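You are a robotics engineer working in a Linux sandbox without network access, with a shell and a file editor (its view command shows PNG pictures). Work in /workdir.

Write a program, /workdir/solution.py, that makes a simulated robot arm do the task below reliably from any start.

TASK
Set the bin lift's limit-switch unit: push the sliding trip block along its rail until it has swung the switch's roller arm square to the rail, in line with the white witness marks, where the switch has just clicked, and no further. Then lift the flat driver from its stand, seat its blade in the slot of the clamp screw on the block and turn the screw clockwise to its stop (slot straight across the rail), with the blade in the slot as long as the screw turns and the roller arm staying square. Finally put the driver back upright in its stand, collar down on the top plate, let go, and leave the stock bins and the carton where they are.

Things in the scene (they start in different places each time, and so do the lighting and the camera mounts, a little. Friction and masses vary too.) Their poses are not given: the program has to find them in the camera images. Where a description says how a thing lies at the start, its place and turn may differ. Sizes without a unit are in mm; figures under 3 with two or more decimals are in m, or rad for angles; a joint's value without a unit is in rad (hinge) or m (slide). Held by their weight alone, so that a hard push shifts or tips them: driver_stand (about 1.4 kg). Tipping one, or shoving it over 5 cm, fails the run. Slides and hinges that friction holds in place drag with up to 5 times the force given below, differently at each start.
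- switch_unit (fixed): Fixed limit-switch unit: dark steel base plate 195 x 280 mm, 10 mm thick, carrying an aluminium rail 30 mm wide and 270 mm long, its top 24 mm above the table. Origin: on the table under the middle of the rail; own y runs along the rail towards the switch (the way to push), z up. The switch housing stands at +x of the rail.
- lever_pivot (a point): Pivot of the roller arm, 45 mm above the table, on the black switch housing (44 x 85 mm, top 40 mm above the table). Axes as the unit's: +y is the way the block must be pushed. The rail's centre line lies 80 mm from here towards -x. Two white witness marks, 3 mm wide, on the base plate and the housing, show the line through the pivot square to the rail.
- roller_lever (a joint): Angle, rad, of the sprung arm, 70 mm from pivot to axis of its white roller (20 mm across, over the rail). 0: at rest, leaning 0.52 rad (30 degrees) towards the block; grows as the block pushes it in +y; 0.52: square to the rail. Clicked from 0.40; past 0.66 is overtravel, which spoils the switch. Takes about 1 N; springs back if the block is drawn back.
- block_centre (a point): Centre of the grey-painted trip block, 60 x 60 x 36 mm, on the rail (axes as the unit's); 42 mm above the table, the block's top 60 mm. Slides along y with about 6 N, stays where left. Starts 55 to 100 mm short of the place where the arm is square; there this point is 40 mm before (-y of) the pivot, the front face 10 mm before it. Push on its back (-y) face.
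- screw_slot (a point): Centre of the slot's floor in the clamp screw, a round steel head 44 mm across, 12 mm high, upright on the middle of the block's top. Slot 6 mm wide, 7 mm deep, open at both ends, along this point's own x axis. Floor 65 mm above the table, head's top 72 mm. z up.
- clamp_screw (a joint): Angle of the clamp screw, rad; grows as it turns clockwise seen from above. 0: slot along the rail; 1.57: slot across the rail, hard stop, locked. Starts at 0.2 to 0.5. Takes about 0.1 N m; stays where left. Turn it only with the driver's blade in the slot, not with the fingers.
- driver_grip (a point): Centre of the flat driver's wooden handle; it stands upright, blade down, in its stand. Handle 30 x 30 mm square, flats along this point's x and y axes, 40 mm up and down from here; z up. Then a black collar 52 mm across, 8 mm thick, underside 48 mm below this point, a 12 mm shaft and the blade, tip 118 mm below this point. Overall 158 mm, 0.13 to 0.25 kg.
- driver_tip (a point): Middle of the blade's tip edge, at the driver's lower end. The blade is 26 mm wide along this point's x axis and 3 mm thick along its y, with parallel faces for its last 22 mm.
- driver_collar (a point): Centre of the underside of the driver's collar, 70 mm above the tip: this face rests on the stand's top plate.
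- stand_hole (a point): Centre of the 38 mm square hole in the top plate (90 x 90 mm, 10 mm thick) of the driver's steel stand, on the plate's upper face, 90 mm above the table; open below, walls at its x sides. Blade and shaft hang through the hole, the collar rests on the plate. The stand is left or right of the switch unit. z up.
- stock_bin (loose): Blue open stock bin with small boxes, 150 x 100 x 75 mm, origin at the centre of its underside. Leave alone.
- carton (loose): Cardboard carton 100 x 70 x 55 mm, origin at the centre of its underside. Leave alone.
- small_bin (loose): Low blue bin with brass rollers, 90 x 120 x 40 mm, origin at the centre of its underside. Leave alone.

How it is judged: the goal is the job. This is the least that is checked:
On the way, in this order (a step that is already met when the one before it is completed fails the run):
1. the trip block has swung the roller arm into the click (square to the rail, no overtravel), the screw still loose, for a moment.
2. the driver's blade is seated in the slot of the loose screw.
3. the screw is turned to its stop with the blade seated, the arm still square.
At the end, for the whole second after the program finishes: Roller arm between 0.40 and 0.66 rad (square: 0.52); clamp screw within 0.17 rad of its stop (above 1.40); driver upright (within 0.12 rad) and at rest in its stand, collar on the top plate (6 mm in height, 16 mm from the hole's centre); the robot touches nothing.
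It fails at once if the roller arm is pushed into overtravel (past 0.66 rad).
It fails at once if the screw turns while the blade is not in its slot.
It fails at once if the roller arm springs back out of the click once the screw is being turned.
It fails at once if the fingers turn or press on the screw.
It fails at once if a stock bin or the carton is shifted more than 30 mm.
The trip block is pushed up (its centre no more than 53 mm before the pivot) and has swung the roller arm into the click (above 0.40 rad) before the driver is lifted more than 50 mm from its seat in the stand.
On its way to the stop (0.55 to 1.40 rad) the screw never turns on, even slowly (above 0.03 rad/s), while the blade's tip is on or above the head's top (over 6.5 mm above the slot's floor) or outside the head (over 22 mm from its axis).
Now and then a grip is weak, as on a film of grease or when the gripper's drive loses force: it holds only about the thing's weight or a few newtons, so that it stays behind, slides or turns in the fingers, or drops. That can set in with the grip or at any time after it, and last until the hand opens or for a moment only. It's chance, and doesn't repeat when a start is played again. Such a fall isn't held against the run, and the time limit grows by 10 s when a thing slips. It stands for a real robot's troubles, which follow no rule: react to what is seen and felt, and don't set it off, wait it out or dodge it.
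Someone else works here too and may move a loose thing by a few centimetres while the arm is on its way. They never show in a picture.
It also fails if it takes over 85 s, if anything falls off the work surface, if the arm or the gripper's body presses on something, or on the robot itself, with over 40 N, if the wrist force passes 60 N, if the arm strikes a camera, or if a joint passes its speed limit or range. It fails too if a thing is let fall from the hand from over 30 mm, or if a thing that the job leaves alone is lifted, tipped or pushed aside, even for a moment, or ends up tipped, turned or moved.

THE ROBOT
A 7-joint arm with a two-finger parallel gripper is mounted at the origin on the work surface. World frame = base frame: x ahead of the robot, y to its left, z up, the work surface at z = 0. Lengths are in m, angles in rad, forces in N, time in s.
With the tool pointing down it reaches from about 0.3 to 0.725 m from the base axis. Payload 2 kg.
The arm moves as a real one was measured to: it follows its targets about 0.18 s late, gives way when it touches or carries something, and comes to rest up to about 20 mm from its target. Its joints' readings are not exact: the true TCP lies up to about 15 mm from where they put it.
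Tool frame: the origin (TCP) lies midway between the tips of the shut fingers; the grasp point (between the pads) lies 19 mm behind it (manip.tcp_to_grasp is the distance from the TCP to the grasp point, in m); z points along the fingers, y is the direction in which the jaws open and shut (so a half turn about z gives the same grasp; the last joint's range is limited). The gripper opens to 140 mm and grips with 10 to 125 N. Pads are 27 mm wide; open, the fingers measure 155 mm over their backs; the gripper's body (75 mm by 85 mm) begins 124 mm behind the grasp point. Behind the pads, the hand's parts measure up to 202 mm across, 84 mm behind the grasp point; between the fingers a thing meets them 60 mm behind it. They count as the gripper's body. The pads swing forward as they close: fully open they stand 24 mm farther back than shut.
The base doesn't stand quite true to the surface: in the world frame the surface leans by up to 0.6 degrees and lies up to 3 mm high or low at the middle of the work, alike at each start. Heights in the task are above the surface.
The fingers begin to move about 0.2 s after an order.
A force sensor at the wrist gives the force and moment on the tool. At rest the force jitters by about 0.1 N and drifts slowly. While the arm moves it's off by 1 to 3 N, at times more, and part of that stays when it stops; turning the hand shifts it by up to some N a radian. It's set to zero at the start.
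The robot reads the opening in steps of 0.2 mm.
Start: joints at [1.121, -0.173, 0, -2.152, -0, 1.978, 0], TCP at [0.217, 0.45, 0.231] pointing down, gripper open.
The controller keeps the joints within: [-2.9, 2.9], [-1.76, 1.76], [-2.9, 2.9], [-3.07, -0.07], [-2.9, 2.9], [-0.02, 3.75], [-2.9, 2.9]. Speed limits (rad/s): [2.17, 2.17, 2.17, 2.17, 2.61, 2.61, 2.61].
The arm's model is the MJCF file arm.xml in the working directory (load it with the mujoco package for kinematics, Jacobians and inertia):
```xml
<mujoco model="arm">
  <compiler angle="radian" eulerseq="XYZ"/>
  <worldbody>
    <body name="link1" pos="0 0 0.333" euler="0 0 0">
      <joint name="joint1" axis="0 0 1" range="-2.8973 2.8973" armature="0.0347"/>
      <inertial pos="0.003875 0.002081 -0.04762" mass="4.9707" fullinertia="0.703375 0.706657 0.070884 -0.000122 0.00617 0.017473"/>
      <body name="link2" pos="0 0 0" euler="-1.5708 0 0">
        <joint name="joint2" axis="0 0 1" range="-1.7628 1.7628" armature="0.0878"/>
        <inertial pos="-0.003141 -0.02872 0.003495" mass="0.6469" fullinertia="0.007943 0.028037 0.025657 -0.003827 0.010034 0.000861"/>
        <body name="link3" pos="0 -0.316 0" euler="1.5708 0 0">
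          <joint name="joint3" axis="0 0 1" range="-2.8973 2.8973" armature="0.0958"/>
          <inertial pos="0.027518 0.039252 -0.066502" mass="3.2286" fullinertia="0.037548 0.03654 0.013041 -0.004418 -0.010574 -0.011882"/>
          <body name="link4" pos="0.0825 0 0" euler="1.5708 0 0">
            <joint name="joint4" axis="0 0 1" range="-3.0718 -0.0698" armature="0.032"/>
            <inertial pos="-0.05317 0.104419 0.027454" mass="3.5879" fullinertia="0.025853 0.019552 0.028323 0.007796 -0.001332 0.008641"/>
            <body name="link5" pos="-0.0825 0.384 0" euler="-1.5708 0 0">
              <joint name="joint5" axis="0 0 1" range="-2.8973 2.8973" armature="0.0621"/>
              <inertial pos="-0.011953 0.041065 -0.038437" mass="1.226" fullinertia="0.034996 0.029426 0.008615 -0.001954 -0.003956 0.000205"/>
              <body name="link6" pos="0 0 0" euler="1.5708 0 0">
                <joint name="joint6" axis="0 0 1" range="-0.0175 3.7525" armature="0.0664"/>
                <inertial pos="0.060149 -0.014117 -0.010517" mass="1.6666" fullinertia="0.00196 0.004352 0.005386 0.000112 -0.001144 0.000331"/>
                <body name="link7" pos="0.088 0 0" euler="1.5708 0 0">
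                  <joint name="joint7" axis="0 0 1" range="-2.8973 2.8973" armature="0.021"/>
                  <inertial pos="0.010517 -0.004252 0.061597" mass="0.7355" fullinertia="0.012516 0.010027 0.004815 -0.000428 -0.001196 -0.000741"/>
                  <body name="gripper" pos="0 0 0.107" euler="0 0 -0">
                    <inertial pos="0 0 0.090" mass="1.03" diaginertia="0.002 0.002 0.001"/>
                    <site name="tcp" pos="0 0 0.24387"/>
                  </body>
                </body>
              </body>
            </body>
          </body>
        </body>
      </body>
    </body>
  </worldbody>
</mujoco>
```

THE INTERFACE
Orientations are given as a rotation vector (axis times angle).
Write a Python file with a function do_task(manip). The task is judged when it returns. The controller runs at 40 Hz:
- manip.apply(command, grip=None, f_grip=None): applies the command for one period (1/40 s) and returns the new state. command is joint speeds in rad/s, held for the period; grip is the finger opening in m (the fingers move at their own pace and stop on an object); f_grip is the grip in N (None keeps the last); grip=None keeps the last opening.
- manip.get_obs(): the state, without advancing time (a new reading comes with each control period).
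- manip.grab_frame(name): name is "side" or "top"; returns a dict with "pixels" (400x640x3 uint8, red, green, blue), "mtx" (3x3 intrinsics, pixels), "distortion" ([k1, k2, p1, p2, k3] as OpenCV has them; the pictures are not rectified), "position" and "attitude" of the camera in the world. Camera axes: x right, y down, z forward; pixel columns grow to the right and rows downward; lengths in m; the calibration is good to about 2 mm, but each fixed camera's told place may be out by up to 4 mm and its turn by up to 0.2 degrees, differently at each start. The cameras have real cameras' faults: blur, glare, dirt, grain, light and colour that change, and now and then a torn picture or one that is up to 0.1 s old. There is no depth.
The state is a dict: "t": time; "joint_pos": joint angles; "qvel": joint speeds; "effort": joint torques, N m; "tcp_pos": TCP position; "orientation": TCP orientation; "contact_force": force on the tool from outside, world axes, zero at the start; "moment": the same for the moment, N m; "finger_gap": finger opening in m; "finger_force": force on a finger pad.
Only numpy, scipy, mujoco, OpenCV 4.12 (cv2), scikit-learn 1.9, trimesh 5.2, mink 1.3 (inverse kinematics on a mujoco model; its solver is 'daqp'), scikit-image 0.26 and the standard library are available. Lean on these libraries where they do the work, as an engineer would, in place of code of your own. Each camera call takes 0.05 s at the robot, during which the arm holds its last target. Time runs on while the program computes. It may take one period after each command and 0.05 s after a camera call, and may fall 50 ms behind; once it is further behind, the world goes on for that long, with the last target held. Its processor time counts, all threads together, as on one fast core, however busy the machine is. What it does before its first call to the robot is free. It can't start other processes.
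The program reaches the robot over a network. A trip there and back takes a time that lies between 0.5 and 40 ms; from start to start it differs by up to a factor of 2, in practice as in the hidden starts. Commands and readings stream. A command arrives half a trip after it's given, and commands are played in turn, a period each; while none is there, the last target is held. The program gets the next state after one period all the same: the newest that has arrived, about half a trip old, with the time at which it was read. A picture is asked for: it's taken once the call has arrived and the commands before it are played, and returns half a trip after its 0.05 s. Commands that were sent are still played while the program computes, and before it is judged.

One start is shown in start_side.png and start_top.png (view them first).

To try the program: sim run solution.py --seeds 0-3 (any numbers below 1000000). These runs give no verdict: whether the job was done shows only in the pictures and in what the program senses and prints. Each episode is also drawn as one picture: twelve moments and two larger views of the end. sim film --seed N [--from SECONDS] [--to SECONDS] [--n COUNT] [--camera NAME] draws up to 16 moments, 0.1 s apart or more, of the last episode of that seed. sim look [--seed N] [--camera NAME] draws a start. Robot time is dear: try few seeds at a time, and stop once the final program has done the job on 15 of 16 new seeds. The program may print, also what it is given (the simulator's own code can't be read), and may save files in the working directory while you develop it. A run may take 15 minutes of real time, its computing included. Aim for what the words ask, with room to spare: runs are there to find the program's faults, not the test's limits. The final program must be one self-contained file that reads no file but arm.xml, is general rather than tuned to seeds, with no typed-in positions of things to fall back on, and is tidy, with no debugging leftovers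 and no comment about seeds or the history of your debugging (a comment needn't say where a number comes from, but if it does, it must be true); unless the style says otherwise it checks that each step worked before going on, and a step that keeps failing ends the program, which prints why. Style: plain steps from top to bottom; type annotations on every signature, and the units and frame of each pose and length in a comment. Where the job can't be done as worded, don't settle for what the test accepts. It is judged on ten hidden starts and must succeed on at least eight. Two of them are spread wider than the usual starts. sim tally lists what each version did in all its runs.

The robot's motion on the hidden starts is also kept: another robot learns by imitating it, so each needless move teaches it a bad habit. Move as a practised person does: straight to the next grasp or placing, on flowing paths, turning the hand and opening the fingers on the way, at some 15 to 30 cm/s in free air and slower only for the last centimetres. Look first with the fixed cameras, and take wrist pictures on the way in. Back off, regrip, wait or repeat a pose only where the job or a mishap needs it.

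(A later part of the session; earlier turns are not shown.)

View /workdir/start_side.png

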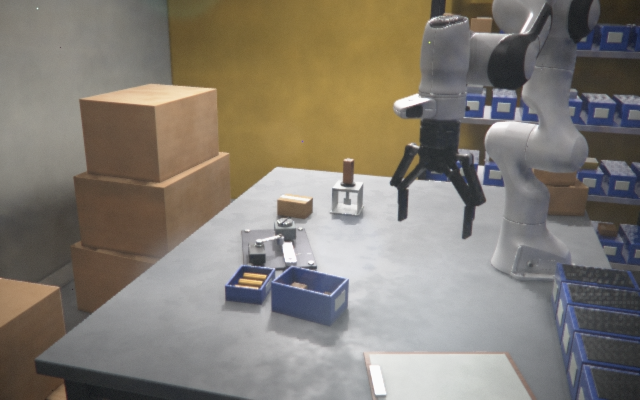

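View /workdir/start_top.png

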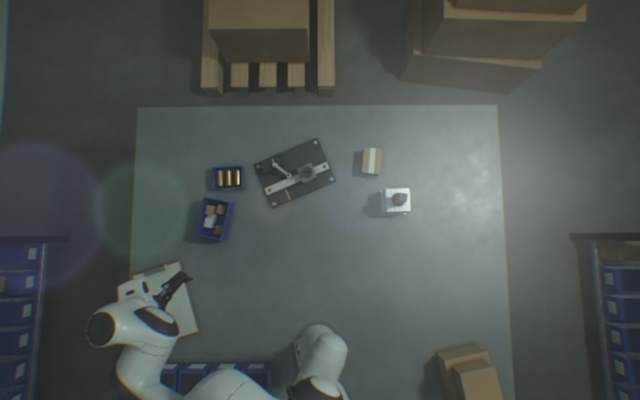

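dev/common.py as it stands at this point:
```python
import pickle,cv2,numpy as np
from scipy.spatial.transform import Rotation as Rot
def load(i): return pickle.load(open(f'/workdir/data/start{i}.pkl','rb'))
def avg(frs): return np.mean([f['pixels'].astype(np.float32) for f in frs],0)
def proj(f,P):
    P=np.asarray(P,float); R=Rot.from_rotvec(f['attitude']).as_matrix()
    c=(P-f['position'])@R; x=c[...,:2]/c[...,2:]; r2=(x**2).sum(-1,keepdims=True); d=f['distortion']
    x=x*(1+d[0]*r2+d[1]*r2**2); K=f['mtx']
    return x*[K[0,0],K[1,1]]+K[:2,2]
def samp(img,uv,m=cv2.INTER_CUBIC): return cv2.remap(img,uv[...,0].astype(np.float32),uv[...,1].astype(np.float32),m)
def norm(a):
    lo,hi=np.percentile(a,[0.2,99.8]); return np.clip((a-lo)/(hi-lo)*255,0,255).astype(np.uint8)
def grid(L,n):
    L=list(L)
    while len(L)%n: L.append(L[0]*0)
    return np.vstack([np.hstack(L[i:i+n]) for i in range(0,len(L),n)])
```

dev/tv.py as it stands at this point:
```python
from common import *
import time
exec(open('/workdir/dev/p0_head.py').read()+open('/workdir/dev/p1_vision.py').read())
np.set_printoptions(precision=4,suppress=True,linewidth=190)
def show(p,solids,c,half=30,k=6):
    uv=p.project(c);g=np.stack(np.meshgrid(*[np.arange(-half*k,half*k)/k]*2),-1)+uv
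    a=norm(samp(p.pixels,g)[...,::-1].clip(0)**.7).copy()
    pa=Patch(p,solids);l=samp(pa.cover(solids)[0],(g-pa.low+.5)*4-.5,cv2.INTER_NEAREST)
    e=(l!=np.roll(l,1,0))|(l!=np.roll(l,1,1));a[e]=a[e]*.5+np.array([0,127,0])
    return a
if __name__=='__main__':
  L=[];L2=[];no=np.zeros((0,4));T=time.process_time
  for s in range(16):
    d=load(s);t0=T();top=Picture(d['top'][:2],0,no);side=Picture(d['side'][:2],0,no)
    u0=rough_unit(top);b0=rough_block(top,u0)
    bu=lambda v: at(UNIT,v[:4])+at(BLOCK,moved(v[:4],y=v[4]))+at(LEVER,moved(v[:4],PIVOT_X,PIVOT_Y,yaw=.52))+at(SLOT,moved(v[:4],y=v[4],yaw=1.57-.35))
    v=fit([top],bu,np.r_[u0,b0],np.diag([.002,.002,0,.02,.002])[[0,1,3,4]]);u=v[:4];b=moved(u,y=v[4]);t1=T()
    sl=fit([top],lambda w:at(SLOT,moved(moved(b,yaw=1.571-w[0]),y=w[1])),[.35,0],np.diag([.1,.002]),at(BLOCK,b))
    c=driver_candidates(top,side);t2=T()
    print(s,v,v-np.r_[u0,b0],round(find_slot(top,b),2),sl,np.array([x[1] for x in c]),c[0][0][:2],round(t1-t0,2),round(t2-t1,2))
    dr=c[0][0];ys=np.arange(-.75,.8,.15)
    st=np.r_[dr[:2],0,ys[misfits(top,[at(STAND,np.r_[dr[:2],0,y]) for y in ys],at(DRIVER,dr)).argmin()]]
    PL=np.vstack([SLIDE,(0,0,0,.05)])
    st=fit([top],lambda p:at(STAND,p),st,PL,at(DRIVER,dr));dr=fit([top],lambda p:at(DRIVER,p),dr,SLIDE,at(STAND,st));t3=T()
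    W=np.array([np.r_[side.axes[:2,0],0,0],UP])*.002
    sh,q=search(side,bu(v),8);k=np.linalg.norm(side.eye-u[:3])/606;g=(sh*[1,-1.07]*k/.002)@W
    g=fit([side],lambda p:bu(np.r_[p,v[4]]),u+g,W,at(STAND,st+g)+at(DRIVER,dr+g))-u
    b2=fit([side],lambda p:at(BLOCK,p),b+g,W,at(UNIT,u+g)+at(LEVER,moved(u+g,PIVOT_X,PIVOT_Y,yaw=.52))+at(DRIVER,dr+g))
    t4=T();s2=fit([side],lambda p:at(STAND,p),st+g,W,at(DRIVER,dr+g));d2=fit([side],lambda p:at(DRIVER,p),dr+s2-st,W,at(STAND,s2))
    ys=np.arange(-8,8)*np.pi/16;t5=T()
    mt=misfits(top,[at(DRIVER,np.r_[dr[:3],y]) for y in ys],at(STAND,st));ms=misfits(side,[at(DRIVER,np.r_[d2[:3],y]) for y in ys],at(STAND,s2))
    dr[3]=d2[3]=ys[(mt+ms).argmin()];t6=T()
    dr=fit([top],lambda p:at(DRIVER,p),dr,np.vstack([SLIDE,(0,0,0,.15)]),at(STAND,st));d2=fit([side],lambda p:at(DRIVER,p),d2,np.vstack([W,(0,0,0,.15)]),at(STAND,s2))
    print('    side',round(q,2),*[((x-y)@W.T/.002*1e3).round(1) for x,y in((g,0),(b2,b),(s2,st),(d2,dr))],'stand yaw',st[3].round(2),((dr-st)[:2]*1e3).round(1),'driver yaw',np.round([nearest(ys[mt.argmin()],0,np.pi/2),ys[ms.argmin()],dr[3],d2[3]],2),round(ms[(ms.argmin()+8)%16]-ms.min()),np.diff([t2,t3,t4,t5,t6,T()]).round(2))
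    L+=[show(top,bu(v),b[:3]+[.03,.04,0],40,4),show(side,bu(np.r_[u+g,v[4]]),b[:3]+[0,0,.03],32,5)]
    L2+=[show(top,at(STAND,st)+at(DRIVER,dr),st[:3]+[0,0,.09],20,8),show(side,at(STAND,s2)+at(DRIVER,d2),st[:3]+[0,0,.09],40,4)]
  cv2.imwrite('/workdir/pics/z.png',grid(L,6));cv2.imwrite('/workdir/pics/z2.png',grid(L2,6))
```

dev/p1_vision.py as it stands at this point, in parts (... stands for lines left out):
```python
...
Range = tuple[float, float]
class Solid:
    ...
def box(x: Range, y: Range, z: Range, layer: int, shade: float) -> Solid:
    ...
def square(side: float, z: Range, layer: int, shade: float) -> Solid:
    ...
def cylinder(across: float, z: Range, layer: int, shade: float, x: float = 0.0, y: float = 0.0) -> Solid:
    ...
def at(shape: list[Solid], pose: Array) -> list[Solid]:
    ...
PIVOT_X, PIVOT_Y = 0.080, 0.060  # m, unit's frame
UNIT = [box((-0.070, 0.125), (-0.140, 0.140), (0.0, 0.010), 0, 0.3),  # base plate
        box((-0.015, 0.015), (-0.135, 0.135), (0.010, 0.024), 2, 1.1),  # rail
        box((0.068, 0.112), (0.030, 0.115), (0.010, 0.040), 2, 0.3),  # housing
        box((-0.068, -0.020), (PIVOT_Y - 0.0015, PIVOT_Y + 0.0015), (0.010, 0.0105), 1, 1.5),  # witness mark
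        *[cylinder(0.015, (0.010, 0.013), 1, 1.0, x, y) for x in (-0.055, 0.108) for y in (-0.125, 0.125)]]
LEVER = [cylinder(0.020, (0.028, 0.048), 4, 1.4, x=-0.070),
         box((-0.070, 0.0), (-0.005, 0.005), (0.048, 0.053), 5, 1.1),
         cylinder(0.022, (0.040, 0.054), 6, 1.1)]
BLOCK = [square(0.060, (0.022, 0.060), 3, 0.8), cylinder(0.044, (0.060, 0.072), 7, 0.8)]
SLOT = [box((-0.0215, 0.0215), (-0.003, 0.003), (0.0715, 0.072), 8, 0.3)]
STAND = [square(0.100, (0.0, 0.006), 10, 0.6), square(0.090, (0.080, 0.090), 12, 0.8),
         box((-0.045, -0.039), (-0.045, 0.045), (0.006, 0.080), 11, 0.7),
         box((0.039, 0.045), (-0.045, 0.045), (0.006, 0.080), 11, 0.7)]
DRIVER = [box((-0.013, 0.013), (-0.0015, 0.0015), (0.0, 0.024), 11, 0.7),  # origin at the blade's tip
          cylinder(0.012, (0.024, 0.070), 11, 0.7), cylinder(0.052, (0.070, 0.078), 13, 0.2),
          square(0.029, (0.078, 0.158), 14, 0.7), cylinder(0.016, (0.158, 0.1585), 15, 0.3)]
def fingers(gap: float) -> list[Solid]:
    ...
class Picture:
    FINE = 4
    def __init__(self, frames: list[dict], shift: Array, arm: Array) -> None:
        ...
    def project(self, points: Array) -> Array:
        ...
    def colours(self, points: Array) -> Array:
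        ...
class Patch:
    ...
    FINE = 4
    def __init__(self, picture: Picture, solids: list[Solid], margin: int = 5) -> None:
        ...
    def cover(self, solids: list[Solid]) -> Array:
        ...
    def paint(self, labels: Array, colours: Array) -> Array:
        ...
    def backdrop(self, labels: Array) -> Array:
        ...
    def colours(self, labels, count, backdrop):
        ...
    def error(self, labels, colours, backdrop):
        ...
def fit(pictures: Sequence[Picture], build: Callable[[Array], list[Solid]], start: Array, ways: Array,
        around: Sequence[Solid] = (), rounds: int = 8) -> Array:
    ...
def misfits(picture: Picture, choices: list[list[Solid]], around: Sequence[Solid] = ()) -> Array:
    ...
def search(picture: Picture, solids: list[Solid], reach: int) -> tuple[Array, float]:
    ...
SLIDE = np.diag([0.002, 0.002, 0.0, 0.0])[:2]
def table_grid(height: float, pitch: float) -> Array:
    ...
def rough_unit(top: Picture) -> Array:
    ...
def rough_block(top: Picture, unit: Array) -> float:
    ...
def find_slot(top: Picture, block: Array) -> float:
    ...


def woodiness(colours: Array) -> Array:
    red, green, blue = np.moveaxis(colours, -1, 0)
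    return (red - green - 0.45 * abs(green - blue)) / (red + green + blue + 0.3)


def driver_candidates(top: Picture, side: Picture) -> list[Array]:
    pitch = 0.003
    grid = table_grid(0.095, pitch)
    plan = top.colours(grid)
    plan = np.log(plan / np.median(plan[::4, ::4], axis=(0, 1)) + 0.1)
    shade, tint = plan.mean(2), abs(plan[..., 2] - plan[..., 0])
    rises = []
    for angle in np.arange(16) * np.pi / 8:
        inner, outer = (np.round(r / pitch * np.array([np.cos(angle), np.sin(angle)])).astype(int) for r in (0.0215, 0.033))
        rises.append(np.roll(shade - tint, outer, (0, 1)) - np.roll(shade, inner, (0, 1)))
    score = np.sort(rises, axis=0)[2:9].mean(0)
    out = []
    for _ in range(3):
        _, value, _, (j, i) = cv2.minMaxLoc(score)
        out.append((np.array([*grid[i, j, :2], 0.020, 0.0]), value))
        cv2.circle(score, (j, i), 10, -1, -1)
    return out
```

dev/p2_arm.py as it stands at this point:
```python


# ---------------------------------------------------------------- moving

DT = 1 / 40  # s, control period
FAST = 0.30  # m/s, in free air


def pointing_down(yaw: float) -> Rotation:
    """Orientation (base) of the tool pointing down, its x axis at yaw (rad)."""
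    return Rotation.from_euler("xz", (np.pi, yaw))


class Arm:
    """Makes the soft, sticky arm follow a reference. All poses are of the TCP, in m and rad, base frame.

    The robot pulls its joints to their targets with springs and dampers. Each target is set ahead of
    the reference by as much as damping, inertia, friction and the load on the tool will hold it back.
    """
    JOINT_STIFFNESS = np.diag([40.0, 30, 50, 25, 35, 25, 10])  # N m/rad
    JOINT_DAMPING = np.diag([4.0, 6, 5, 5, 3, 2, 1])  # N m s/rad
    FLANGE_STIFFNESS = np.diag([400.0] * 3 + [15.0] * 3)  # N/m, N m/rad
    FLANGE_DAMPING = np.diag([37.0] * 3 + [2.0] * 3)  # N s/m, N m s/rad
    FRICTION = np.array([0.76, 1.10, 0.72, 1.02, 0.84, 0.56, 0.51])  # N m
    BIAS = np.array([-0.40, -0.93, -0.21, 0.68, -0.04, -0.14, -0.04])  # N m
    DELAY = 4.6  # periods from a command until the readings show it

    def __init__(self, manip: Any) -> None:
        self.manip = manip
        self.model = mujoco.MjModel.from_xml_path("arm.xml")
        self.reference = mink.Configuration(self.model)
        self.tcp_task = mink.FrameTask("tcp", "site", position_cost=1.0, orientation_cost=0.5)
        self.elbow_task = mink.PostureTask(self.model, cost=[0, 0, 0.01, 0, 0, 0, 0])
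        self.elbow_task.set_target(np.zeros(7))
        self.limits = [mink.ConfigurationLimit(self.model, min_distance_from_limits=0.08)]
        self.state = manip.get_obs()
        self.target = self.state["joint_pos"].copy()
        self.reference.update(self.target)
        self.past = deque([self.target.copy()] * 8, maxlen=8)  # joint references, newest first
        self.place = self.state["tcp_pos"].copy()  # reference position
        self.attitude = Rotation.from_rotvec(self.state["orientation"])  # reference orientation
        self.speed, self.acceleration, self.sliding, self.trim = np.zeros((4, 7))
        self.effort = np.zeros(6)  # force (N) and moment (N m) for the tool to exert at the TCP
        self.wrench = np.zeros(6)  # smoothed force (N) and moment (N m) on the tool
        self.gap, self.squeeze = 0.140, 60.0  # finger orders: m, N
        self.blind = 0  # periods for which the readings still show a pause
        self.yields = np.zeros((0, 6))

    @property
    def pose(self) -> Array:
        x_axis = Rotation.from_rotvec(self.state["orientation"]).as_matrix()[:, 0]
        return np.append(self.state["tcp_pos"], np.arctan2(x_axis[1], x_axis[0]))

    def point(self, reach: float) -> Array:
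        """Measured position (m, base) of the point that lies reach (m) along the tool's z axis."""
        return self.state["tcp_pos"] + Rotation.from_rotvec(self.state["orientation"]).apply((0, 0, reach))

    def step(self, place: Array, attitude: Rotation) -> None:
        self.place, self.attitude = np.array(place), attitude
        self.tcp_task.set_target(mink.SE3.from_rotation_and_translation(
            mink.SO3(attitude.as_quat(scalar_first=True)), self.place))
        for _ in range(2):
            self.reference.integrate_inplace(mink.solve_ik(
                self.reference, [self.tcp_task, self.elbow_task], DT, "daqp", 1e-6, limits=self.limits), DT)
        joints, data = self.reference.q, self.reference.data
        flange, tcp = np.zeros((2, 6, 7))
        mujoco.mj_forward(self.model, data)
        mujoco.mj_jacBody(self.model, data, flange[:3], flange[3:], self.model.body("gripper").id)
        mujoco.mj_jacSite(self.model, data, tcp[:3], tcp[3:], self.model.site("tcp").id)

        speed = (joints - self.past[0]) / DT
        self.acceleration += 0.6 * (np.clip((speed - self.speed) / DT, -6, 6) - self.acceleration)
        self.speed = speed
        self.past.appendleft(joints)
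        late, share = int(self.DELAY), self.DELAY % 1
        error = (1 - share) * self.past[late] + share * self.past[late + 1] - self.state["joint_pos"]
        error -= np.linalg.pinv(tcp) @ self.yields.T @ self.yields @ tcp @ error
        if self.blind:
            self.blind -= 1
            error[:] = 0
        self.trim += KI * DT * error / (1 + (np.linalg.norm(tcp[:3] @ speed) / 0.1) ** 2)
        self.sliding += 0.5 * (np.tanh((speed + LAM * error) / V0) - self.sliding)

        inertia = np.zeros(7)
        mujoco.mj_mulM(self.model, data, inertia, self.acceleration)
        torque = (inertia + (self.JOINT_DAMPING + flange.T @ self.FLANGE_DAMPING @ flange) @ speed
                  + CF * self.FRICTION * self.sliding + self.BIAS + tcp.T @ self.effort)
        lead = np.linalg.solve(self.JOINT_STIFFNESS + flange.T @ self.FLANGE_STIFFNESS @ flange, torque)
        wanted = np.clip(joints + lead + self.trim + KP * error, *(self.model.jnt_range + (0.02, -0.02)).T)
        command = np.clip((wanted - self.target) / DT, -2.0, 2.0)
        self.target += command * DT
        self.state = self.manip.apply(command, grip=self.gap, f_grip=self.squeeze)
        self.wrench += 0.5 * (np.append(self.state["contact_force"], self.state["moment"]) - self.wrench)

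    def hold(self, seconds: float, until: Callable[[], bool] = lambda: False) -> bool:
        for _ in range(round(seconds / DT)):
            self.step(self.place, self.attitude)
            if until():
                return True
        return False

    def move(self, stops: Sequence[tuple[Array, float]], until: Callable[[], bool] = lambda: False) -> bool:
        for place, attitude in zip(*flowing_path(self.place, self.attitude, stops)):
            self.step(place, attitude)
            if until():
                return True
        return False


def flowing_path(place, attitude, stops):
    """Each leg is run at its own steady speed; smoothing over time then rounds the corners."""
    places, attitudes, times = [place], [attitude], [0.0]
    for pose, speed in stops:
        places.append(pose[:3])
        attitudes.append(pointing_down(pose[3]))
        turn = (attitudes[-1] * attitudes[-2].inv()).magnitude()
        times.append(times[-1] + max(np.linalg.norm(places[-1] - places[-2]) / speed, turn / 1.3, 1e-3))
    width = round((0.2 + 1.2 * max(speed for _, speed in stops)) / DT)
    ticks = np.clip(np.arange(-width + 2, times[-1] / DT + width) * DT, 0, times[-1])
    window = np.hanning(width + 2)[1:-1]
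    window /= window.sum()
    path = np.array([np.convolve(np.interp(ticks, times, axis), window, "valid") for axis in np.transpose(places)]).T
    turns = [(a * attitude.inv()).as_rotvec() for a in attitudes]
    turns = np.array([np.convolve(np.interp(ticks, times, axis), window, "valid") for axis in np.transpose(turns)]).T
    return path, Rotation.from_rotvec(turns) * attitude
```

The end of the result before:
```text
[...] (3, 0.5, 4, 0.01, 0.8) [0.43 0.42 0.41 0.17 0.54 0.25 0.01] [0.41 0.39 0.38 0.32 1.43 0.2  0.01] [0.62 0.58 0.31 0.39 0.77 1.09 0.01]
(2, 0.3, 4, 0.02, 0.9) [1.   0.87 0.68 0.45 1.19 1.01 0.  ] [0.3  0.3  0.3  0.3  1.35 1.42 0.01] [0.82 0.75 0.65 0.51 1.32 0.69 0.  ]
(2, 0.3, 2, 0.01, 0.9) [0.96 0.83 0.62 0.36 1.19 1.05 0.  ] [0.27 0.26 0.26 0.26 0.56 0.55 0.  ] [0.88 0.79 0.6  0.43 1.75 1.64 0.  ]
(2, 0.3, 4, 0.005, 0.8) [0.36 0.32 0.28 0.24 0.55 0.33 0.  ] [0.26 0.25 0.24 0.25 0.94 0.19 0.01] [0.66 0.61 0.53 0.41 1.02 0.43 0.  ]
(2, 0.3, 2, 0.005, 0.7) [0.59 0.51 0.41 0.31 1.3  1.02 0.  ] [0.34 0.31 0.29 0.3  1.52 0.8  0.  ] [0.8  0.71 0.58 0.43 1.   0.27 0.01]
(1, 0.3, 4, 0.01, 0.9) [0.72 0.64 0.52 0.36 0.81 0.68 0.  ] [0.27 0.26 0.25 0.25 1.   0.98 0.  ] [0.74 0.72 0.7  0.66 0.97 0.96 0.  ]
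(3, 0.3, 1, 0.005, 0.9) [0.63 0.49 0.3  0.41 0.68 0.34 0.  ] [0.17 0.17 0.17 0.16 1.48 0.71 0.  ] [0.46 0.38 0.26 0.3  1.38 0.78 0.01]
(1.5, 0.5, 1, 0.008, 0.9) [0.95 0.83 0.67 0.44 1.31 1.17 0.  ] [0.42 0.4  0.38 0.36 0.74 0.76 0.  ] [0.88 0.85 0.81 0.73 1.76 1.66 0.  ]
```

```bash
cd /workdir; sed -i 's/KI \* DT/2.5 * DT/; s/LAM \* error) \/ V0/4 * error) \/ 0.006/; s/CF \* self/0.8 * self/; s/KP \* error/0.4 * error/' dev/p2_arm.py
python - <<'E'
s=open('/workdir/dev/p1_vision.py').read()
i=s.index('def driver_candidates')
s=s[:i]+'''def rough_driver(top: Picture, unit: Array, hand: Array) -> Array:
    pitch = 0.003
    grid = table_grid(0.095, pitch)
    plan = top.colours(grid)
    plan = np.log(plan / np.median(plan[::4, ::4], axis=(0, 1)) + 0.1)
    shade, tint = plan.mean(2), abs(plan[..., 2] - plan[..., 0])
    rises = []
    for angle in np.arange(16) * np.pi / 8:
        inner, outer = (np.round(r / pitch * np.array([np.cos(angle), np.sin(angle)])).astype(int) for r in (0.0215, 0.033))
        rises.append(np.roll(shade - tint, outer, (0, 1)) - np.roll(shade, inner, (0, 1)))
    score = np.sort(rises, axis=0)[2:9].mean(0)
    own = (grid - unit[:3]) @ turned(unit[3])
    score[(abs(own[..., 0] - 0.0275) < 0.12) & (abs(own[..., 1]) < 0.16)] = -1
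    score[grid[..., 0] < 0.27] = -1
    _, value, _, (j, i) = cv2.minMaxLoc(score)
    return np.array([*grid[i, j, :2], 0.020, 0.0])
'''
open('/workdir/dev/p1_vision.py','w').write(s)
E
cat > dev/p3_task.py <<'E'


# ---------------------------------------------------------------- the job
mm=lambda x: np.round(np.asarray(x)*1e3,1)

class Offset:
    def __init__(self) -> None:
        self.parts = np.zeros(6)
        self.spread = np.diag(np.array([0.003, 0.003, 0.002, 0.004, 0.005, 0.006]) ** 2)

    @staticmethod
    def mix(place: Array) -> Array:
        return np.hstack([np.eye(3), turned(np.arctan2(place[1], place[0]))])

    def near(self, place: Array) -> Array:
        return np.append(self.mix(place) @ self.parts, 0.0)

    def learn(self, place, directions, offset, noise):
        self.spread += np.diag([0, 0, 0, 1, 1, 1]) * 0.001 ** 2
        rows = directions @ self.mix(place)
        gain = self.spread @ rows.T @ np.linalg.inv(rows @ self.spread @ rows.T + np.eye(len(rows)) * noise ** 2)
        self.parts += gain @ (directions @ offset[:3] - rows @ self.parts)
        self.spread -= gain @ rows @ self.spread


def switch(unit, along, lever=0.0, screw=0.35):
    return (at(UNIT, unit) + at(BLOCK, moved(unit, y=along)) + at(LEVER, moved(unit, PIVOT_X, PIVOT_Y, yaw=0.52 - lever))
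            + at(SLOT, moved(unit, y=along, yaw=np.pi / 2 - screw)))

def ways_of(pic,place):
    k=(place[:3]-pic.eye)@pic.axes[:,2]/pic.focal[0]
    return np.c_[pic.axes.T[:2]*k,np.zeros(2)]

def spot(pic,shape,pose,reach,around=()):
    W=ways_of(pic,pose)
    if reach: pose=pose+search(pic,at(shape,pose),reach)[0]@W
    return fit([pic],lambda p:at(shape,p),pose,0.7*W,around)

def do_task(manip):
    arm=Arm(manip); no=np.zeros((0,4)); shift={'top':0,'side':0}; off=Offset()
    def look(n,k=1):
        arm.blind=6
        return Picture([manip.grab_frame(n) for _ in range(k)],shift[n],no)
    def say(*a): print(round(arm.state['t'],2),*a)
    B=lambda p:p+off.near(p)
    top,side=look('top',2),look('side',2)
    u0=rough_unit(top)
    v=fit([top],lambda v:switch(v[:4],v[4]),np.r_[u0,rough_block(top,u0)],np.diag([.002,.002,0,.02,.002])[[0,1,3,4]],rounds=12);unit=v[:4];block=moved(unit,y=v[4])
    screw=find_slot(top,block)
    dr=rough_driver(top,unit,arm.pose);ys=np.arange(-.75,.8,.15)
    st=np.r_[dr[:2],0,ys[misfits(top,[at(STAND,np.r_[dr[:2],0,y]) for y in ys],at(DRIVER,dr)).argmin()]]
    PL=np.vstack([SLIDE,(0,0,0,.05)])
    st=fit([top],lambda p:at(STAND,p),st,PL,at(DRIVER,dr));dr=fit([top],lambda p:at(DRIVER,p),dr,SLIDE,at(STAND,st))
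    g=spot(side,switch(np.zeros(4),v[4]),unit,8,at(STAND,st)+at(DRIVER,dr))
    shift['side']=side.project(g[:3])-side.project(unit[:3]);side.centre+=shift['side']
    h=arm.pose;seen=spot(side,fingers(.14),h,12);off.learn(h,side.axes.T[:2],h-seen,.003)
    say('unit',v.round(3),'screw',screw,'stand',st.round(3),'start off',mm((h-seen)[:3]@side.axes[:,:2]),mm(off.near(block)))
    # push
    touch=moved(block,y=-.0435,z=.042,yaw=np.pi/2);rail=turned(unit[3])[:,1]
    pre=B(moved(touch,y=-.020));arm.gap=0
    d=(pre-h)[:2];f=np.clip(((dr-h)[:2]@d/np.linalg.norm(d)+.12)/np.linalg.norm(d),.2,.9);via=h+(pre-h)*f;via[2]=h[2]
    arm.move([(via,FAST),(pre+.075*UP,FAST),(pre,.16),(moved(pre,x=.05),.03)],until=lambda:(arm.pose-pre)[:3]@rail>.002 and arm.pose[2]<pre[2]+.003)
    f0=arm.wrench.copy();say('down',mm(arm.pose-pre),f0.round(2))
    for k in range(80):
        arm.step(arm.place+rail*.03*DT,arm.attitude)
        if -(arm.state['contact_force']-f0[:3])@rail>3:break
    say('contact',mm((arm.pose-B(touch))[:3]@rail));off.learn(touch,rail[None],arm.pose-touch,.0007)
    goal=arm.pose[:3]@rail+.020-v[4];sp=.03
    for k in range(400):
        F=-(arm.wrench-f0)[:3]@rail;arm.effort[:3]+=.35*(.9*F*rail-arm.effort[:3])
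        left=goal-arm.pose[:3]@rail;lead=(arm.place-arm.pose[:3])@rail
        if left<.0005:break
        want=min(.07,.008+2*left)*np.clip((.025-lead)/.012,0,1);sp+=.3*(want-sp)
        arm.step(arm.place+rail*sp*DT,arm.attitude)
    say('pushed',round(F,1),mm(lead))
    arm.effort[:]=0;arm.place=arm.place-rail*lead;arm.hold(.2)
    side=look('side');top=look('top');block=moved(unit,y=.02);sw=switch(unit,.02,.52,screw);h=arm.pose
    say('over',mm(h[:3]@rail-goal))
    fg=[Solid(s.rings,2,s.shade) for s in fingers(0)]
    seen=fit([side],lambda p:at(fg,p),h-off.near(h),ways_of(side,h)[:1],sw+at(DRIVER,dr))
    off.learn(h,side.axes.T[:1],h-seen,.0007);say('finger u',mm((h-seen)[:3]@side.axes[:,0]),mm(off.near(h)))
    s2=spot(side,STAND,st,0,at(DRIVER,dr));d2=spot(side,DRIVER,dr+s2-st,0,at(STAND,s2));ys=np.arange(-8,8)*np.pi/32
    m=misfits(top,[at(DRIVER,np.r_[dr[:3],y]) for y in ys],at(STAND,st))+misfits(side,[at(DRIVER,np.r_[d2[:3],y]) for y in ys],at(STAND,s2))
    dr[3]=ys[m.argmin()];REACH=.091
    grasp=B(dr+REACH*UP);hov=grasp+.1*UP
    def opn():
        if arm.pose[2]>.07: arm.gap=.075
    back=moved(np.r_[arm.place,h[3]],x=-.008,z=.005);up=back+(hov-back)*.1;up[2]=.13;mid=back+(hov-back)*.55;mid[2]=hov[2]+.01
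    up[:2]=back[:2]
    arm.move([(back,.06),(up,FAST),(mid,FAST),(hov,FAST)],opn);arm.hold(.15)
    side=look('side');top=look('top');h=arm.pose
    seen=spot(side,fingers(.075),h-off.near(h),5,at(DRIVER,d2));d3=spot(side,DRIVER,np.r_[d2[:3],dr[3]],0,at(STAND,s2))
    w=fit([top],lambda w:switch(unit,*w,screw)[len(UNIT):],[.02,.52],np.diag([.002,.04]),at(UNIT,unit))
    say('hover: finger',mm((h-off.near(h)-seen)[:3]@side.axes[:,:2]),'driver side-top',mm((d2-dr)[:3]@side.axes[:,:2]),'moved',mm(d3-d2)[:3],'yaw',dr[3].round(2),'block,lever',w.round(4),'slot',find_slot(top,moved(unit,y=w[0])))
    arm.move([(grasp,.18)]);arm.gap=0;arm.squeeze=100;f0=arm.wrench.copy()
    arm.hold(1.5,lambda:arm.state['finger_force']>30);arm.hold(.2)
    say('grip',mm(arm.state['finger_gap']),arm.state['finger_force'],(arm.wrench-f0).round(2))
    home=arm.pose;arm.effort[2]=1.9
    block=moved(unit,y=w[0]);slot=B(moved(block,z=.072+REACH,yaw=np.pi/2-screw))
    arm.move([(grasp+.1*UP,.2),(slot+.045*UP,FAST),(slot+.012*UP,.12),(slot-.02*UP,.02)],lambda:arm.place[2]<slot[2]+.007 and np.linalg.norm(arm.place-slot[:3])<.02)
    f1=arm.wrench.copy();say('weight',(f1-f0).round(2),mm(arm.state['finger_gap']))
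    F=lambda:arm.wrench-f1
    for k in range(60):
        arm.step(arm.place-[0,0,.02*DT],arm.attitude)
        if F()[2]>2:break
    R=turned(slot[3]);tip=lambda:(arm.point(REACH)-slot[:3])@R+[0,0,REACH]
    say('touch',mm(tip()),F().round(2))
    arm.yields=np.eye(6)[[2]]
    def press(n): arm.effort[2]=np.clip(arm.effort[2]+2.5*DT*(F()[2]-n),-8,4)
    for k in range(6):press(4);arm.hold(DT)
    side=look('side');d4=spot(side,DRIVER,moved(block,z=.069,yaw=np.pi/2-screw),0,at(fingers(.03),arm.pose-off.near(slot))+switch(unit,*w))
    e=(d4-block)[:3]@side.axes[:,:2];zt=e[1]/side.axes[2,1];say('seen tip u',mm(e[0]),'z',mm(zt))
    z0=tip()[2];p0=arm.place.copy()
    if zt>.0685:
        y=0
        for goal in(.004,-.004,.008,-.008):
            while abs(goal-y)>1e-4 and tip()[2]>z0-.0015:
                y+=np.clip(goal-y,-.008*DT,.008*DT);press(4);arm.effort[:2]+=.3*(-.7*F()[:2]-arm.effort[:2]);arm.step(p0+R[:,1]*y,arm.attitude)
            say('sweep',mm(y),mm(tip()),F().round(2))
            if tip()[2]<z0-.0015:break
        else: return
        arm.effort[:2]=0;arm.yields=np.eye(6)[:3];y1=tip()[1]
        for k in range(14): press(5);s=min(1,(k+1)/10);arm.step(p0+R[:,1]*(y+(y1-y)*s)-[0,0,.007*s],arm.attitude)
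    arm.yields=np.eye(6)[:3];say('seated',mm(tip()),F().round(2))
    yaw=slot[3];stop=unit[3]-.115;sp=0;M=[]
    for k in range(200):
        sp+=np.clip(np.clip(3*(yaw-stop),.25,1.1)-sp,-.1,.1);yaw-=sp*DT;press(6);arm.step(arm.place,pointing_down(yaw));M.append(F()[5])
        if arm.pose[3]<stop+.25 and M[-1]>np.median(M)+.35 or yaw<stop-.3:break
    say('turned',round(arm.pose[3]-stop,3),np.round([np.median(M),M[-1]],2),mm(tip()),F().round(2))
    arm.effort[:]=0;arm.effort[2]=1.9
    free=np.r_[arm.place,arm.pose[3]+.07];free[:2]=arm.point(REACH)[:2]
    back=home.copy();back[:2]+=(st-dr)[:2]*.5
    def un():
        if arm.place[2]>free[2]+.01: arm.yields=np.zeros((0,6))
        return np.linalg.norm(arm.place-back[:3])<.006
    arm.move([(free,.02),(free+.015*UP,.06),(free+.06*UP,.2),(back+.1*UP,FAST),(back+.012*UP,.12),(back-.02*UP,.025)],un)
    f1=arm.wrench.copy()
    for k in range(60):
        arm.step(arm.place-[0,0,.025*DT],arm.attitude)
        if F()[2]>3:break
    say('set',mm(arm.pose-back),F().round(2));arm.place[2]=arm.pose[2];arm.effort[:]=0;arm.gap=.075
    arm.hold(1,lambda:arm.state['finger_gap']>.05);arm.move([(back+.11*UP,.25)]);arm.hold(.15)
    side=look('side');top=look('top')
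    w=fit([top],lambda w:switch(unit,*w,1.57)[len(UNIT):],[.02,.52],np.diag([.002,.04]),at(UNIT,unit))
    say('end',w.round(4),find_slot(top,moved(unit,y=w[0])),mm(spot(side,DRIVER,d3,0,at(STAND,s2))-d3))
E
cat > dev/rec.py <<'E'


_do_task = do_task
class _Rec:
    def __init__(s, m): s.m=m; s.log=[]; s.frames=[]; s.tcp_to_grasp=m.tcp_to_grasp
    def get_obs(s):
        o=s.m.get_obs()
        if not s.log: s.log.append((np.zeros(7),.14,o))
        return o
    def apply(s,c,grip=None,f_grip=None):
        o=s.m.apply(c,grip=grip,f_grip=f_grip); s.log.append((c,grip,o)); return o
    def grab_frame(s,n):
        f=s.m.grab_frame(n); s.frames.append((n,len(s.log)-1,f)); return f
def do_task(manip):
    import pickle
    np.set_printoptions(suppress=True,linewidth=200,precision=4)
    r=_Rec(manip)
    try: _do_task(r)
    finally: pickle.dump((r.log,r.frames),open('/workdir/data/last.pkl','wb'))
E
cat > dev/go.sh <<'E'
cd /workdir; cat dev/p0_head.py dev/p1_vision.py dev/p2_arm.py dev/p3_task.py > solution.py; cat solution.py dev/rec.py > dev/trial.py
for s in "$@"; do sim run dev/trial.py --seeds $s | grep -v '^1 run\|printed:'; mv data/last.pkl data/run$s.pkl; done
E
bash dev/go.sh 1 9
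```

```text
seed 1: stopped at 4.08 s: the force at the wrist passed 60 N (4.08 s, 0.21 s of it while the program computed)
  peaks (forces smoothed over 0.04 s; joint_speed as a share of its limit): {'wrist_N': 60.14, 'joint_speed': 0.38}
    0.0 unit [ 0.553  0.14   0.     0.112 -0.046] screw 0.3800000000000005 stand [ 0.363  0.368  0.    -0.023] start off [-6.5 11.2] [ 4.6 -0.8 -8.9  0. ]
seed 1 drawn, picture: /workdir/pics/film_21_1.png
seed 9: stopped at 5.56 s: the force at the wrist passed 60 N (5.56 s, 0.23 s of it while the program computed)
  peaks (forces smoothed over 0.04 s; joint_speed as a share of its limit): {'wrist_N': 60.23, 'joint_speed': 0.34}
    0.0 unit [ 0.594  0.063  0.    -0.034 -0.039] screw 0.44000000000000056 stand [ 0.472 -0.261  0.     0.243] start off [-0.2 -3.8] [-0.2 -0.7  3.   0. ]
    5.48 down [ 2.3 51.  18.4  2. ] [-12.17  -5.87  56.67  -1.28   4.42   0.18]
seed 9 drawn, picture: /workdir/pics/film_22_9.png
```

View /workdir/pics/film_22_9.png

```bash
cd /workdir; cat > dev/lg.py <<'E'
import sys;from common import *
np.set_printoptions(precision=2,suppress=True,linewidth=200,floatmode='fixed',sign=' ')
log,fr=pickle.load(open(f'/workdir/data/run{sys.argv[1]}.pkl','rb'));a,b,k=map(float,sys.argv[2:5]);reach=float(sys.argv[5]) if len(sys.argv)>5 else 0
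for c,g,o in [l for l in log if a<=l[2]['t']<=b][::int(k)]:
    R=Rot.from_rotvec(o['orientation']).as_matrix()
    print('%.2f'%o['t'],(o['tcp_pos']+R[:,2]*reach)*1e3,'tilt%',R[:2,2]*100,'yaw %.3f'%np.arctan2(R[1,0],R[0,0]),o['contact_force'],o['moment'],'%.1f %.0f'%(o['finger_gap']*1e3,o['finger_force']),'%.2f'%abs(c).max())
E
python dev/lg.py 1 2.4 5 3;python dev/lg.py 9 3 6 3
```

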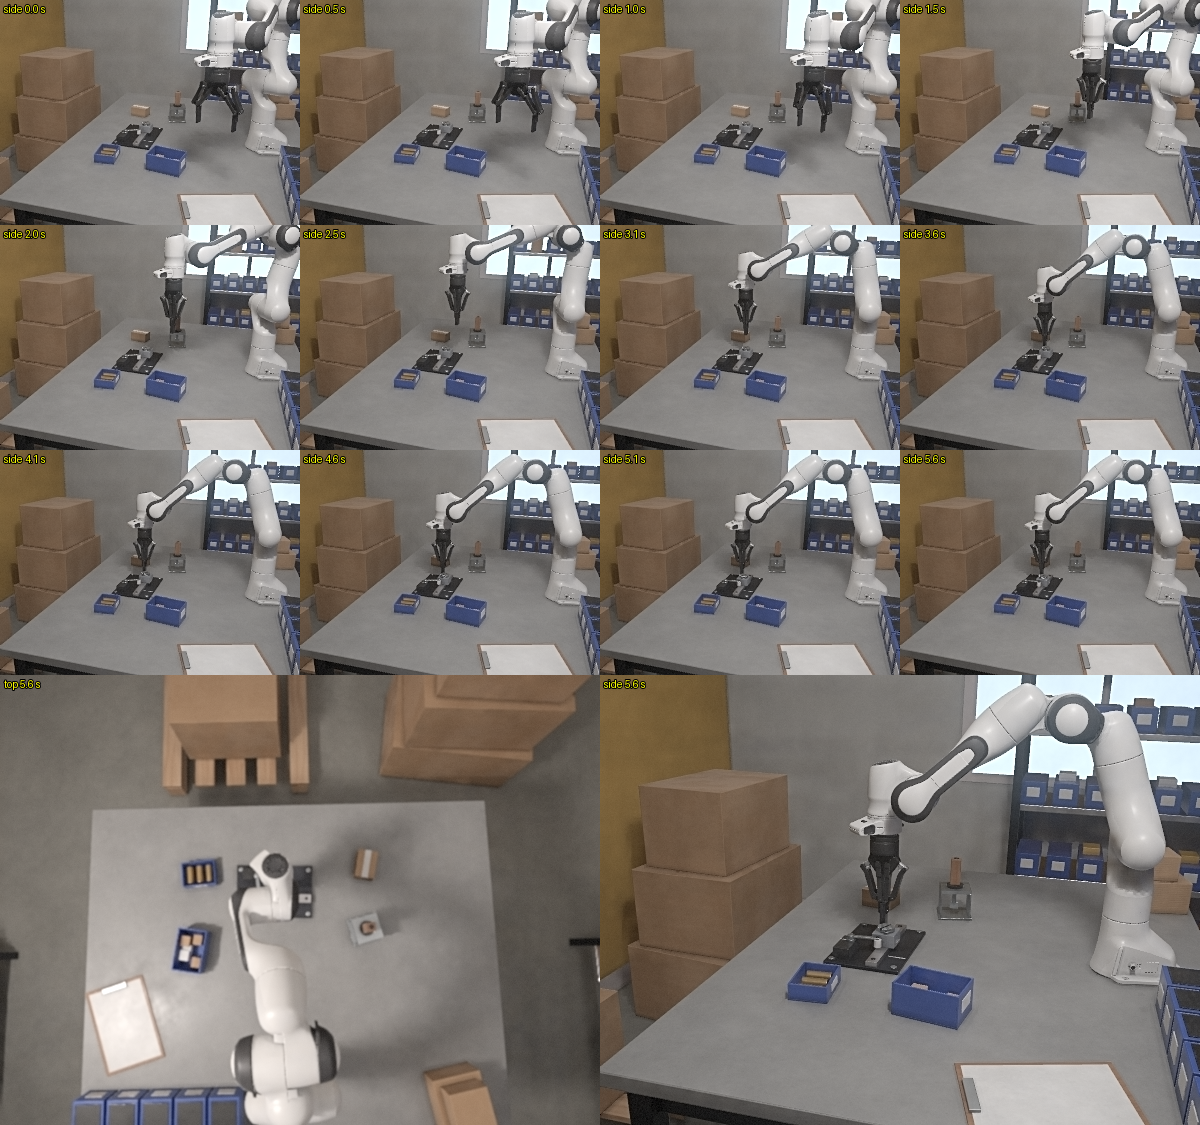

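```text
2.41 [ 524.95  118.36  150.42] tilt% [-0.14 -0.03] yaw 1.591 [ 0.41 -0.09  0.61] [-0.04 -0.05  0.00] 0.0 0 0.66
2.48 [ 538.80  103.57  141.24] tilt% [-0.11 -0.02] yaw 1.612 [ 0.84  0.62 -0.36] [-0.04 -0.05 -0.00] 0.0 0 0.52
2.56 [ 552.52   88.97  131.74] tilt% [-0.10 -0.02] yaw 1.633 [ 0.54  1.06 -0.70] [-0.06 -0.08 -0.01] 0.0 0 0.31
2.63 [ 565.43   75.21  121.85] tilt% [-0.12 -0.03] yaw 1.652 [ 1.11 -0.10  0.68] [-0.12 -0.14  0.01] 0.0 0 0.33
2.71 [ 576.05   63.72  111.38] tilt% [-0.19 -0.03] yaw 1.668 [ 1.60 -1.57  0.67] [-0.18 -0.20  0.01] 0.0 0 0.40
2.78 [ 583.00   56.02  100.18] tilt% [-0.28 -0.04] yaw 1.678 [ 1.58 -0.54  1.23] [-0.20 -0.23 -0.00] 0.0 0 0.53
2.86 [ 586.16   52.56   88.49] tilt% [-0.38 -0.05] yaw 1.682 [ 1.34 -0.36 -0.67] [-0.15 -0.17 -0.01] 0.0 0 0.38
2.93 [ 587.22   52.39   76.86] tilt% [-0.44 -0.05] yaw 1.683 [ 0.38  0.30  0.68] [-0.05 -0.13 -0.01] 0.0 0 0.30
3.01 [ 589.94   52.83   68.98] tilt% [ 0.30  0.02] yaw 1.683 [-0.07  1.06  2.55] [ 0.11  0.02 -0.04] 0.0 1 0.18
3.08 [ 590.99   52.57   64.69] tilt% [ 0.68  0.01] yaw 1.683 [-0.57 -0.70  4.64] [-0.26  0.24 -0.02] 0.0 1 0.09
3.16 [ 591.06   52.67   64.39] tilt% [ 0.92  0.04] yaw 1.683 [-3.53 -1.23 19.54] [-0.41  1.23  0.04] -0.0 11 0.13
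3.23 [ 591.10   52.75   64.30] tilt% [ 1.02  0.04] yaw 1.684 [-4.56 -1.97 23.13] [-0.71  1.83  0.06] -0.0 12 0.17
3.31 [ 591.06   52.84   64.20] tilt% [ 1.07  0.05] yaw 1.684 [-5.41 -3.24 26.50] [-1.18  2.10  0.08] -0.0 14 0.19
3.38 [ 591.01   52.95   64.09] tilt% [ 1.18  0.06] yaw 1.684 [-6.12 -5.10 30.65] [-1.71  2.36  0.09] -0.0 16 0.18
3.46 [ 590.94   53.09   63.97] tilt% [ 1.31  0.07] yaw 1.684 [-7.06 -6.50 35.44] [-2.08  2.65  0.10] -0.0 18 0.13
3.53 [ 590.82   53.72   63.86] tilt% [ 1.41  0.08] yaw 1.683 [-8.04 -6.82 38.82] [-2.22  2.92  0.11] -0.0 20 0.12
3.61 [ 590.60   55.53   63.77] tilt% [ 1.48  0.08] yaw 1.682 [-8.17 -7.30 41.51] [-2.33  3.12  0.12] -0.0 21 0.12
3.68 [ 590.23   58.66   63.66] tilt% [ 1.53  0.09] yaw 1.682 [-8.90 -7.76 44.29] [-2.41  3.32  0.13] -0.0 22 0.12
3.76 [ 589.77   62.73   63.55] tilt% [ 1.57  0.10] yaw 1.682 [-9.16 -7.62 47.12] [-2.42  3.52  0.13] -0.0 24 0.12
3.83 [ 589.28   67.13   63.43] tilt% [ 1.61  0.12] yaw 1.683 [-10.02  -7.49  50.15] [-2.37  3.69  0.13] -0.0 25 0.13
3.91 [ 588.81   71.32   63.32] tilt% [ 1.66  0.14] yaw 1.684 [-10.95  -7.37  53.38] [-2.29  3.88  0.13] 0.0 27 0.13
3.98 [ 588.40   74.97   63.22] tilt% [ 1.70  0.15] yaw 1.684 [-11.21  -6.96  56.01] [-2.21  4.08  0.13] 0.0 28 0.13
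4.06 [ 588.04   77.99   63.11] tilt% [ 1.73  0.17] yaw 1.684 [-11.30  -6.83  58.80] [-2.15  4.27  0.14] 0.0 29 0.13
3.01 [594.12  -2.10 166.70] tilt% [-0.39 -0.01] yaw 1.520 [ 0.17 -0.07 -0.38] [-0.07 -0.10 -0.00] 0.0 0 0.39
3.08 [600.95  -9.30 145.69] tilt% [-0.40 -0.01] yaw 1.526 [-0.56 -1.07 -0.58] [-0.08 -0.12 -0.00] 0.0 0 0.36
3.16 [606.17 -15.68 126.54] tilt% [-0.46 -0.01] yaw 1.532 [ 0.55 -0.45 -1.46] [-0.13 -0.14 -0.00] 0.0 0 0.36
3.23 [609.43 -20.32 110.47] tilt% [-0.53 -0.01] yaw 1.535 [ 0.99 -0.44 -1.04] [-0.15 -0.15 -0.00] 0.0 0 0.37
3.31 [610.85 -22.71  97.56] tilt% [-0.54 -0.01] yaw 1.537 [ 0.54 -0.60 -0.87] [-0.13 -0.12 -0.00] 0.0 0 0.43
3.38 [611.03 -23.14  86.82] tilt% [-0.46 -0.01] yaw 1.537 [ 0.18 -0.32 -0.10] [-0.06 -0.09 -0.00] 0.0 0 0.29
3.46 [610.70 -22.78  76.77] tilt% [-0.33  0.00] yaw 1.537 [-0.48 -0.34 -0.43] [-0.04 -0.05  0.00] 0.0 0 0.17
3.53 [610.39 -22.48  66.56] tilt% [-0.21 -0.00] yaw 1.538 [-0.52 -0.33 -0.19] [-0.06 -0.04 -0.00] 0.0 0 0.07
3.61 [610.91 -22.29  66.22] tilt% [ 0.04 -0.02] yaw 1.538 [-1.03 -0.84  3.16] [-0.25  0.11  0.04] 0.0 0 0.22
3.68 [611.88 -21.77  65.35] tilt% [ 0.45 -0.04] yaw 1.539 [-4.08 -2.04  6.14] [-0.55  1.27  0.06] -0.0 2 0.11
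3.76 [611.85 -21.72  65.11] tilt% [ 0.52 -0.04] yaw 1.539 [-4.77 -2.98 16.16] [-0.82  1.53  0.07] -0.0 8 0.15
3.83 [611.82 -21.58  65.05] tilt% [ 0.53 -0.04] yaw 1.539 [-4.72 -4.66 17.45] [-1.37  1.66  0.07] -0.0 9 0.13
3.91 [611.80 -21.46  64.94] tilt% [ 0.54 -0.05] yaw 1.538 [-5.86 -6.07 20.93] [-1.78  1.98  0.10] -0.0 11 0.09
3.98 [611.77 -21.03  64.84] tilt% [ 0.54 -0.07] yaw 1.537 [-6.27 -6.29 23.63] [-1.85  2.24  0.11] -0.0 12 0.10
4.06 [611.81 -19.48  64.77] tilt% [ 0.55 -0.10] yaw 1.535 [-6.76 -6.55 25.92] [-1.96  2.42  0.12] -0.0 13 0.08
4.13 [611.91 -16.57  64.70] tilt% [ 0.57 -0.15] yaw 1.535 [-7.09 -7.13 27.42] [-2.03  2.58  0.12] -0.0 14 0.08
4.21 [612.06 -12.53  64.62] tilt% [ 0.60 -0.19] yaw 1.536 [-7.69 -6.75 29.61] [-2.06  2.72  0.13] -0.0 15 0.08
4.28 [612.25  -7.92  64.54] tilt% [ 0.65 -0.18] yaw 1.536 [-8.22 -6.67 31.35] [-1.99  2.83  0.12] -0.0 16 0.08
4.36 [612.41  -3.39  64.45] tilt% [ 0.71 -0.18] yaw 1.537 [-8.33 -6.40 32.79] [-1.91  2.94  0.13] -0.0 17 0.09
4.43 [ 612.56    0.61   64.37] tilt% [ 0.77 -0.17] yaw 1.538 [-8.73 -5.84 34.34] [-1.81  3.04  0.13] -0.0 17 0.10
4.51 [ 612.67    3.90   64.31] tilt% [ 0.83 -0.17] yaw 1.539 [-8.80 -6.25 35.81] [-1.91  3.13  0.13] -0.0 18 0.13
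4.58 [ 612.75    6.20   64.26] tilt% [ 0.87 -0.17] yaw 1.538 [-8.95 -6.39 37.05] [-1.83  3.19  0.13] -0.0 19 0.13
4.66 [ 612.81    7.95   64.23] tilt% [ 0.90 -0.16] yaw 1.538 [-9.05 -6.66 37.70] [-1.82  3.23  0.14] -0.0 19 0.12
4.73 [ 612.84    9.57   64.15] tilt% [ 0.91 -0.16] yaw 1.538 [-9.40 -7.30 39.56] [-1.82  3.38  0.14] -0.0 20 0.10
4.81 [ 612.89   11.43   64.08] tilt% [ 0.93 -0.16] yaw 1.538 [-9.59 -6.81 41.34] [-1.84  3.50  0.15] -0.0 21 0.10
4.88 [ 612.94   13.64   64.00] tilt% [ 0.95 -0.15] yaw 1.537 [-9.97 -6.83 43.51] [-1.85  3.61  0.15] -0.0 22 0.09
4.96 [ 613.02   16.20   63.92] tilt% [ 0.99 -0.15] yaw 1.537 [-10.73  -6.99  44.97] [-1.85  3.72  0.16] -0.0 23 0.09
5.03 [ 613.10   18.99   63.84] tilt% [ 1.03 -0.14] yaw 1.538 [-10.52  -7.26  46.48] [-1.82  3.81  0.16] -0.0 23 0.09
5.11 [ 613.20   21.87   63.77] tilt% [ 1.08 -0.14] yaw 1.538 [-10.79  -6.75  48.67] [-1.77  3.91  0.16] -0.0 24 0.09
5.18 [ 613.28   24.62   63.69] tilt% [ 1.13 -0.13] yaw 1.538 [-11.43  -6.58  50.01] [-1.70  4.00  0.15] -0.0 25 0.09
5.26 [ 613.35   27.02   63.62] tilt% [ 1.17 -0.12] yaw 1.538 [-11.62  -6.61  51.68] [-1.61  4.10  0.16] -0.0 26 0.09
5.33 [ 613.40   28.79   63.54] tilt% [ 1.21 -0.12] yaw 1.538 [-11.71  -6.31  53.59] [-1.49  4.21  0.17] -0.0 27 0.17
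5.41 [ 613.42   29.81   63.47] tilt% [ 1.22 -0.12] yaw 1.539 [-11.72  -6.01  55.64] [-1.36  4.33  0.18] -0.0 28 0.25
5.48 [ 613.41   30.06   63.40] tilt% [ 1.22 -0.11] yaw 1.539 [-12.39  -5.71  57.29] [-1.23  4.47  0.17] -0.0 29 0.09
```

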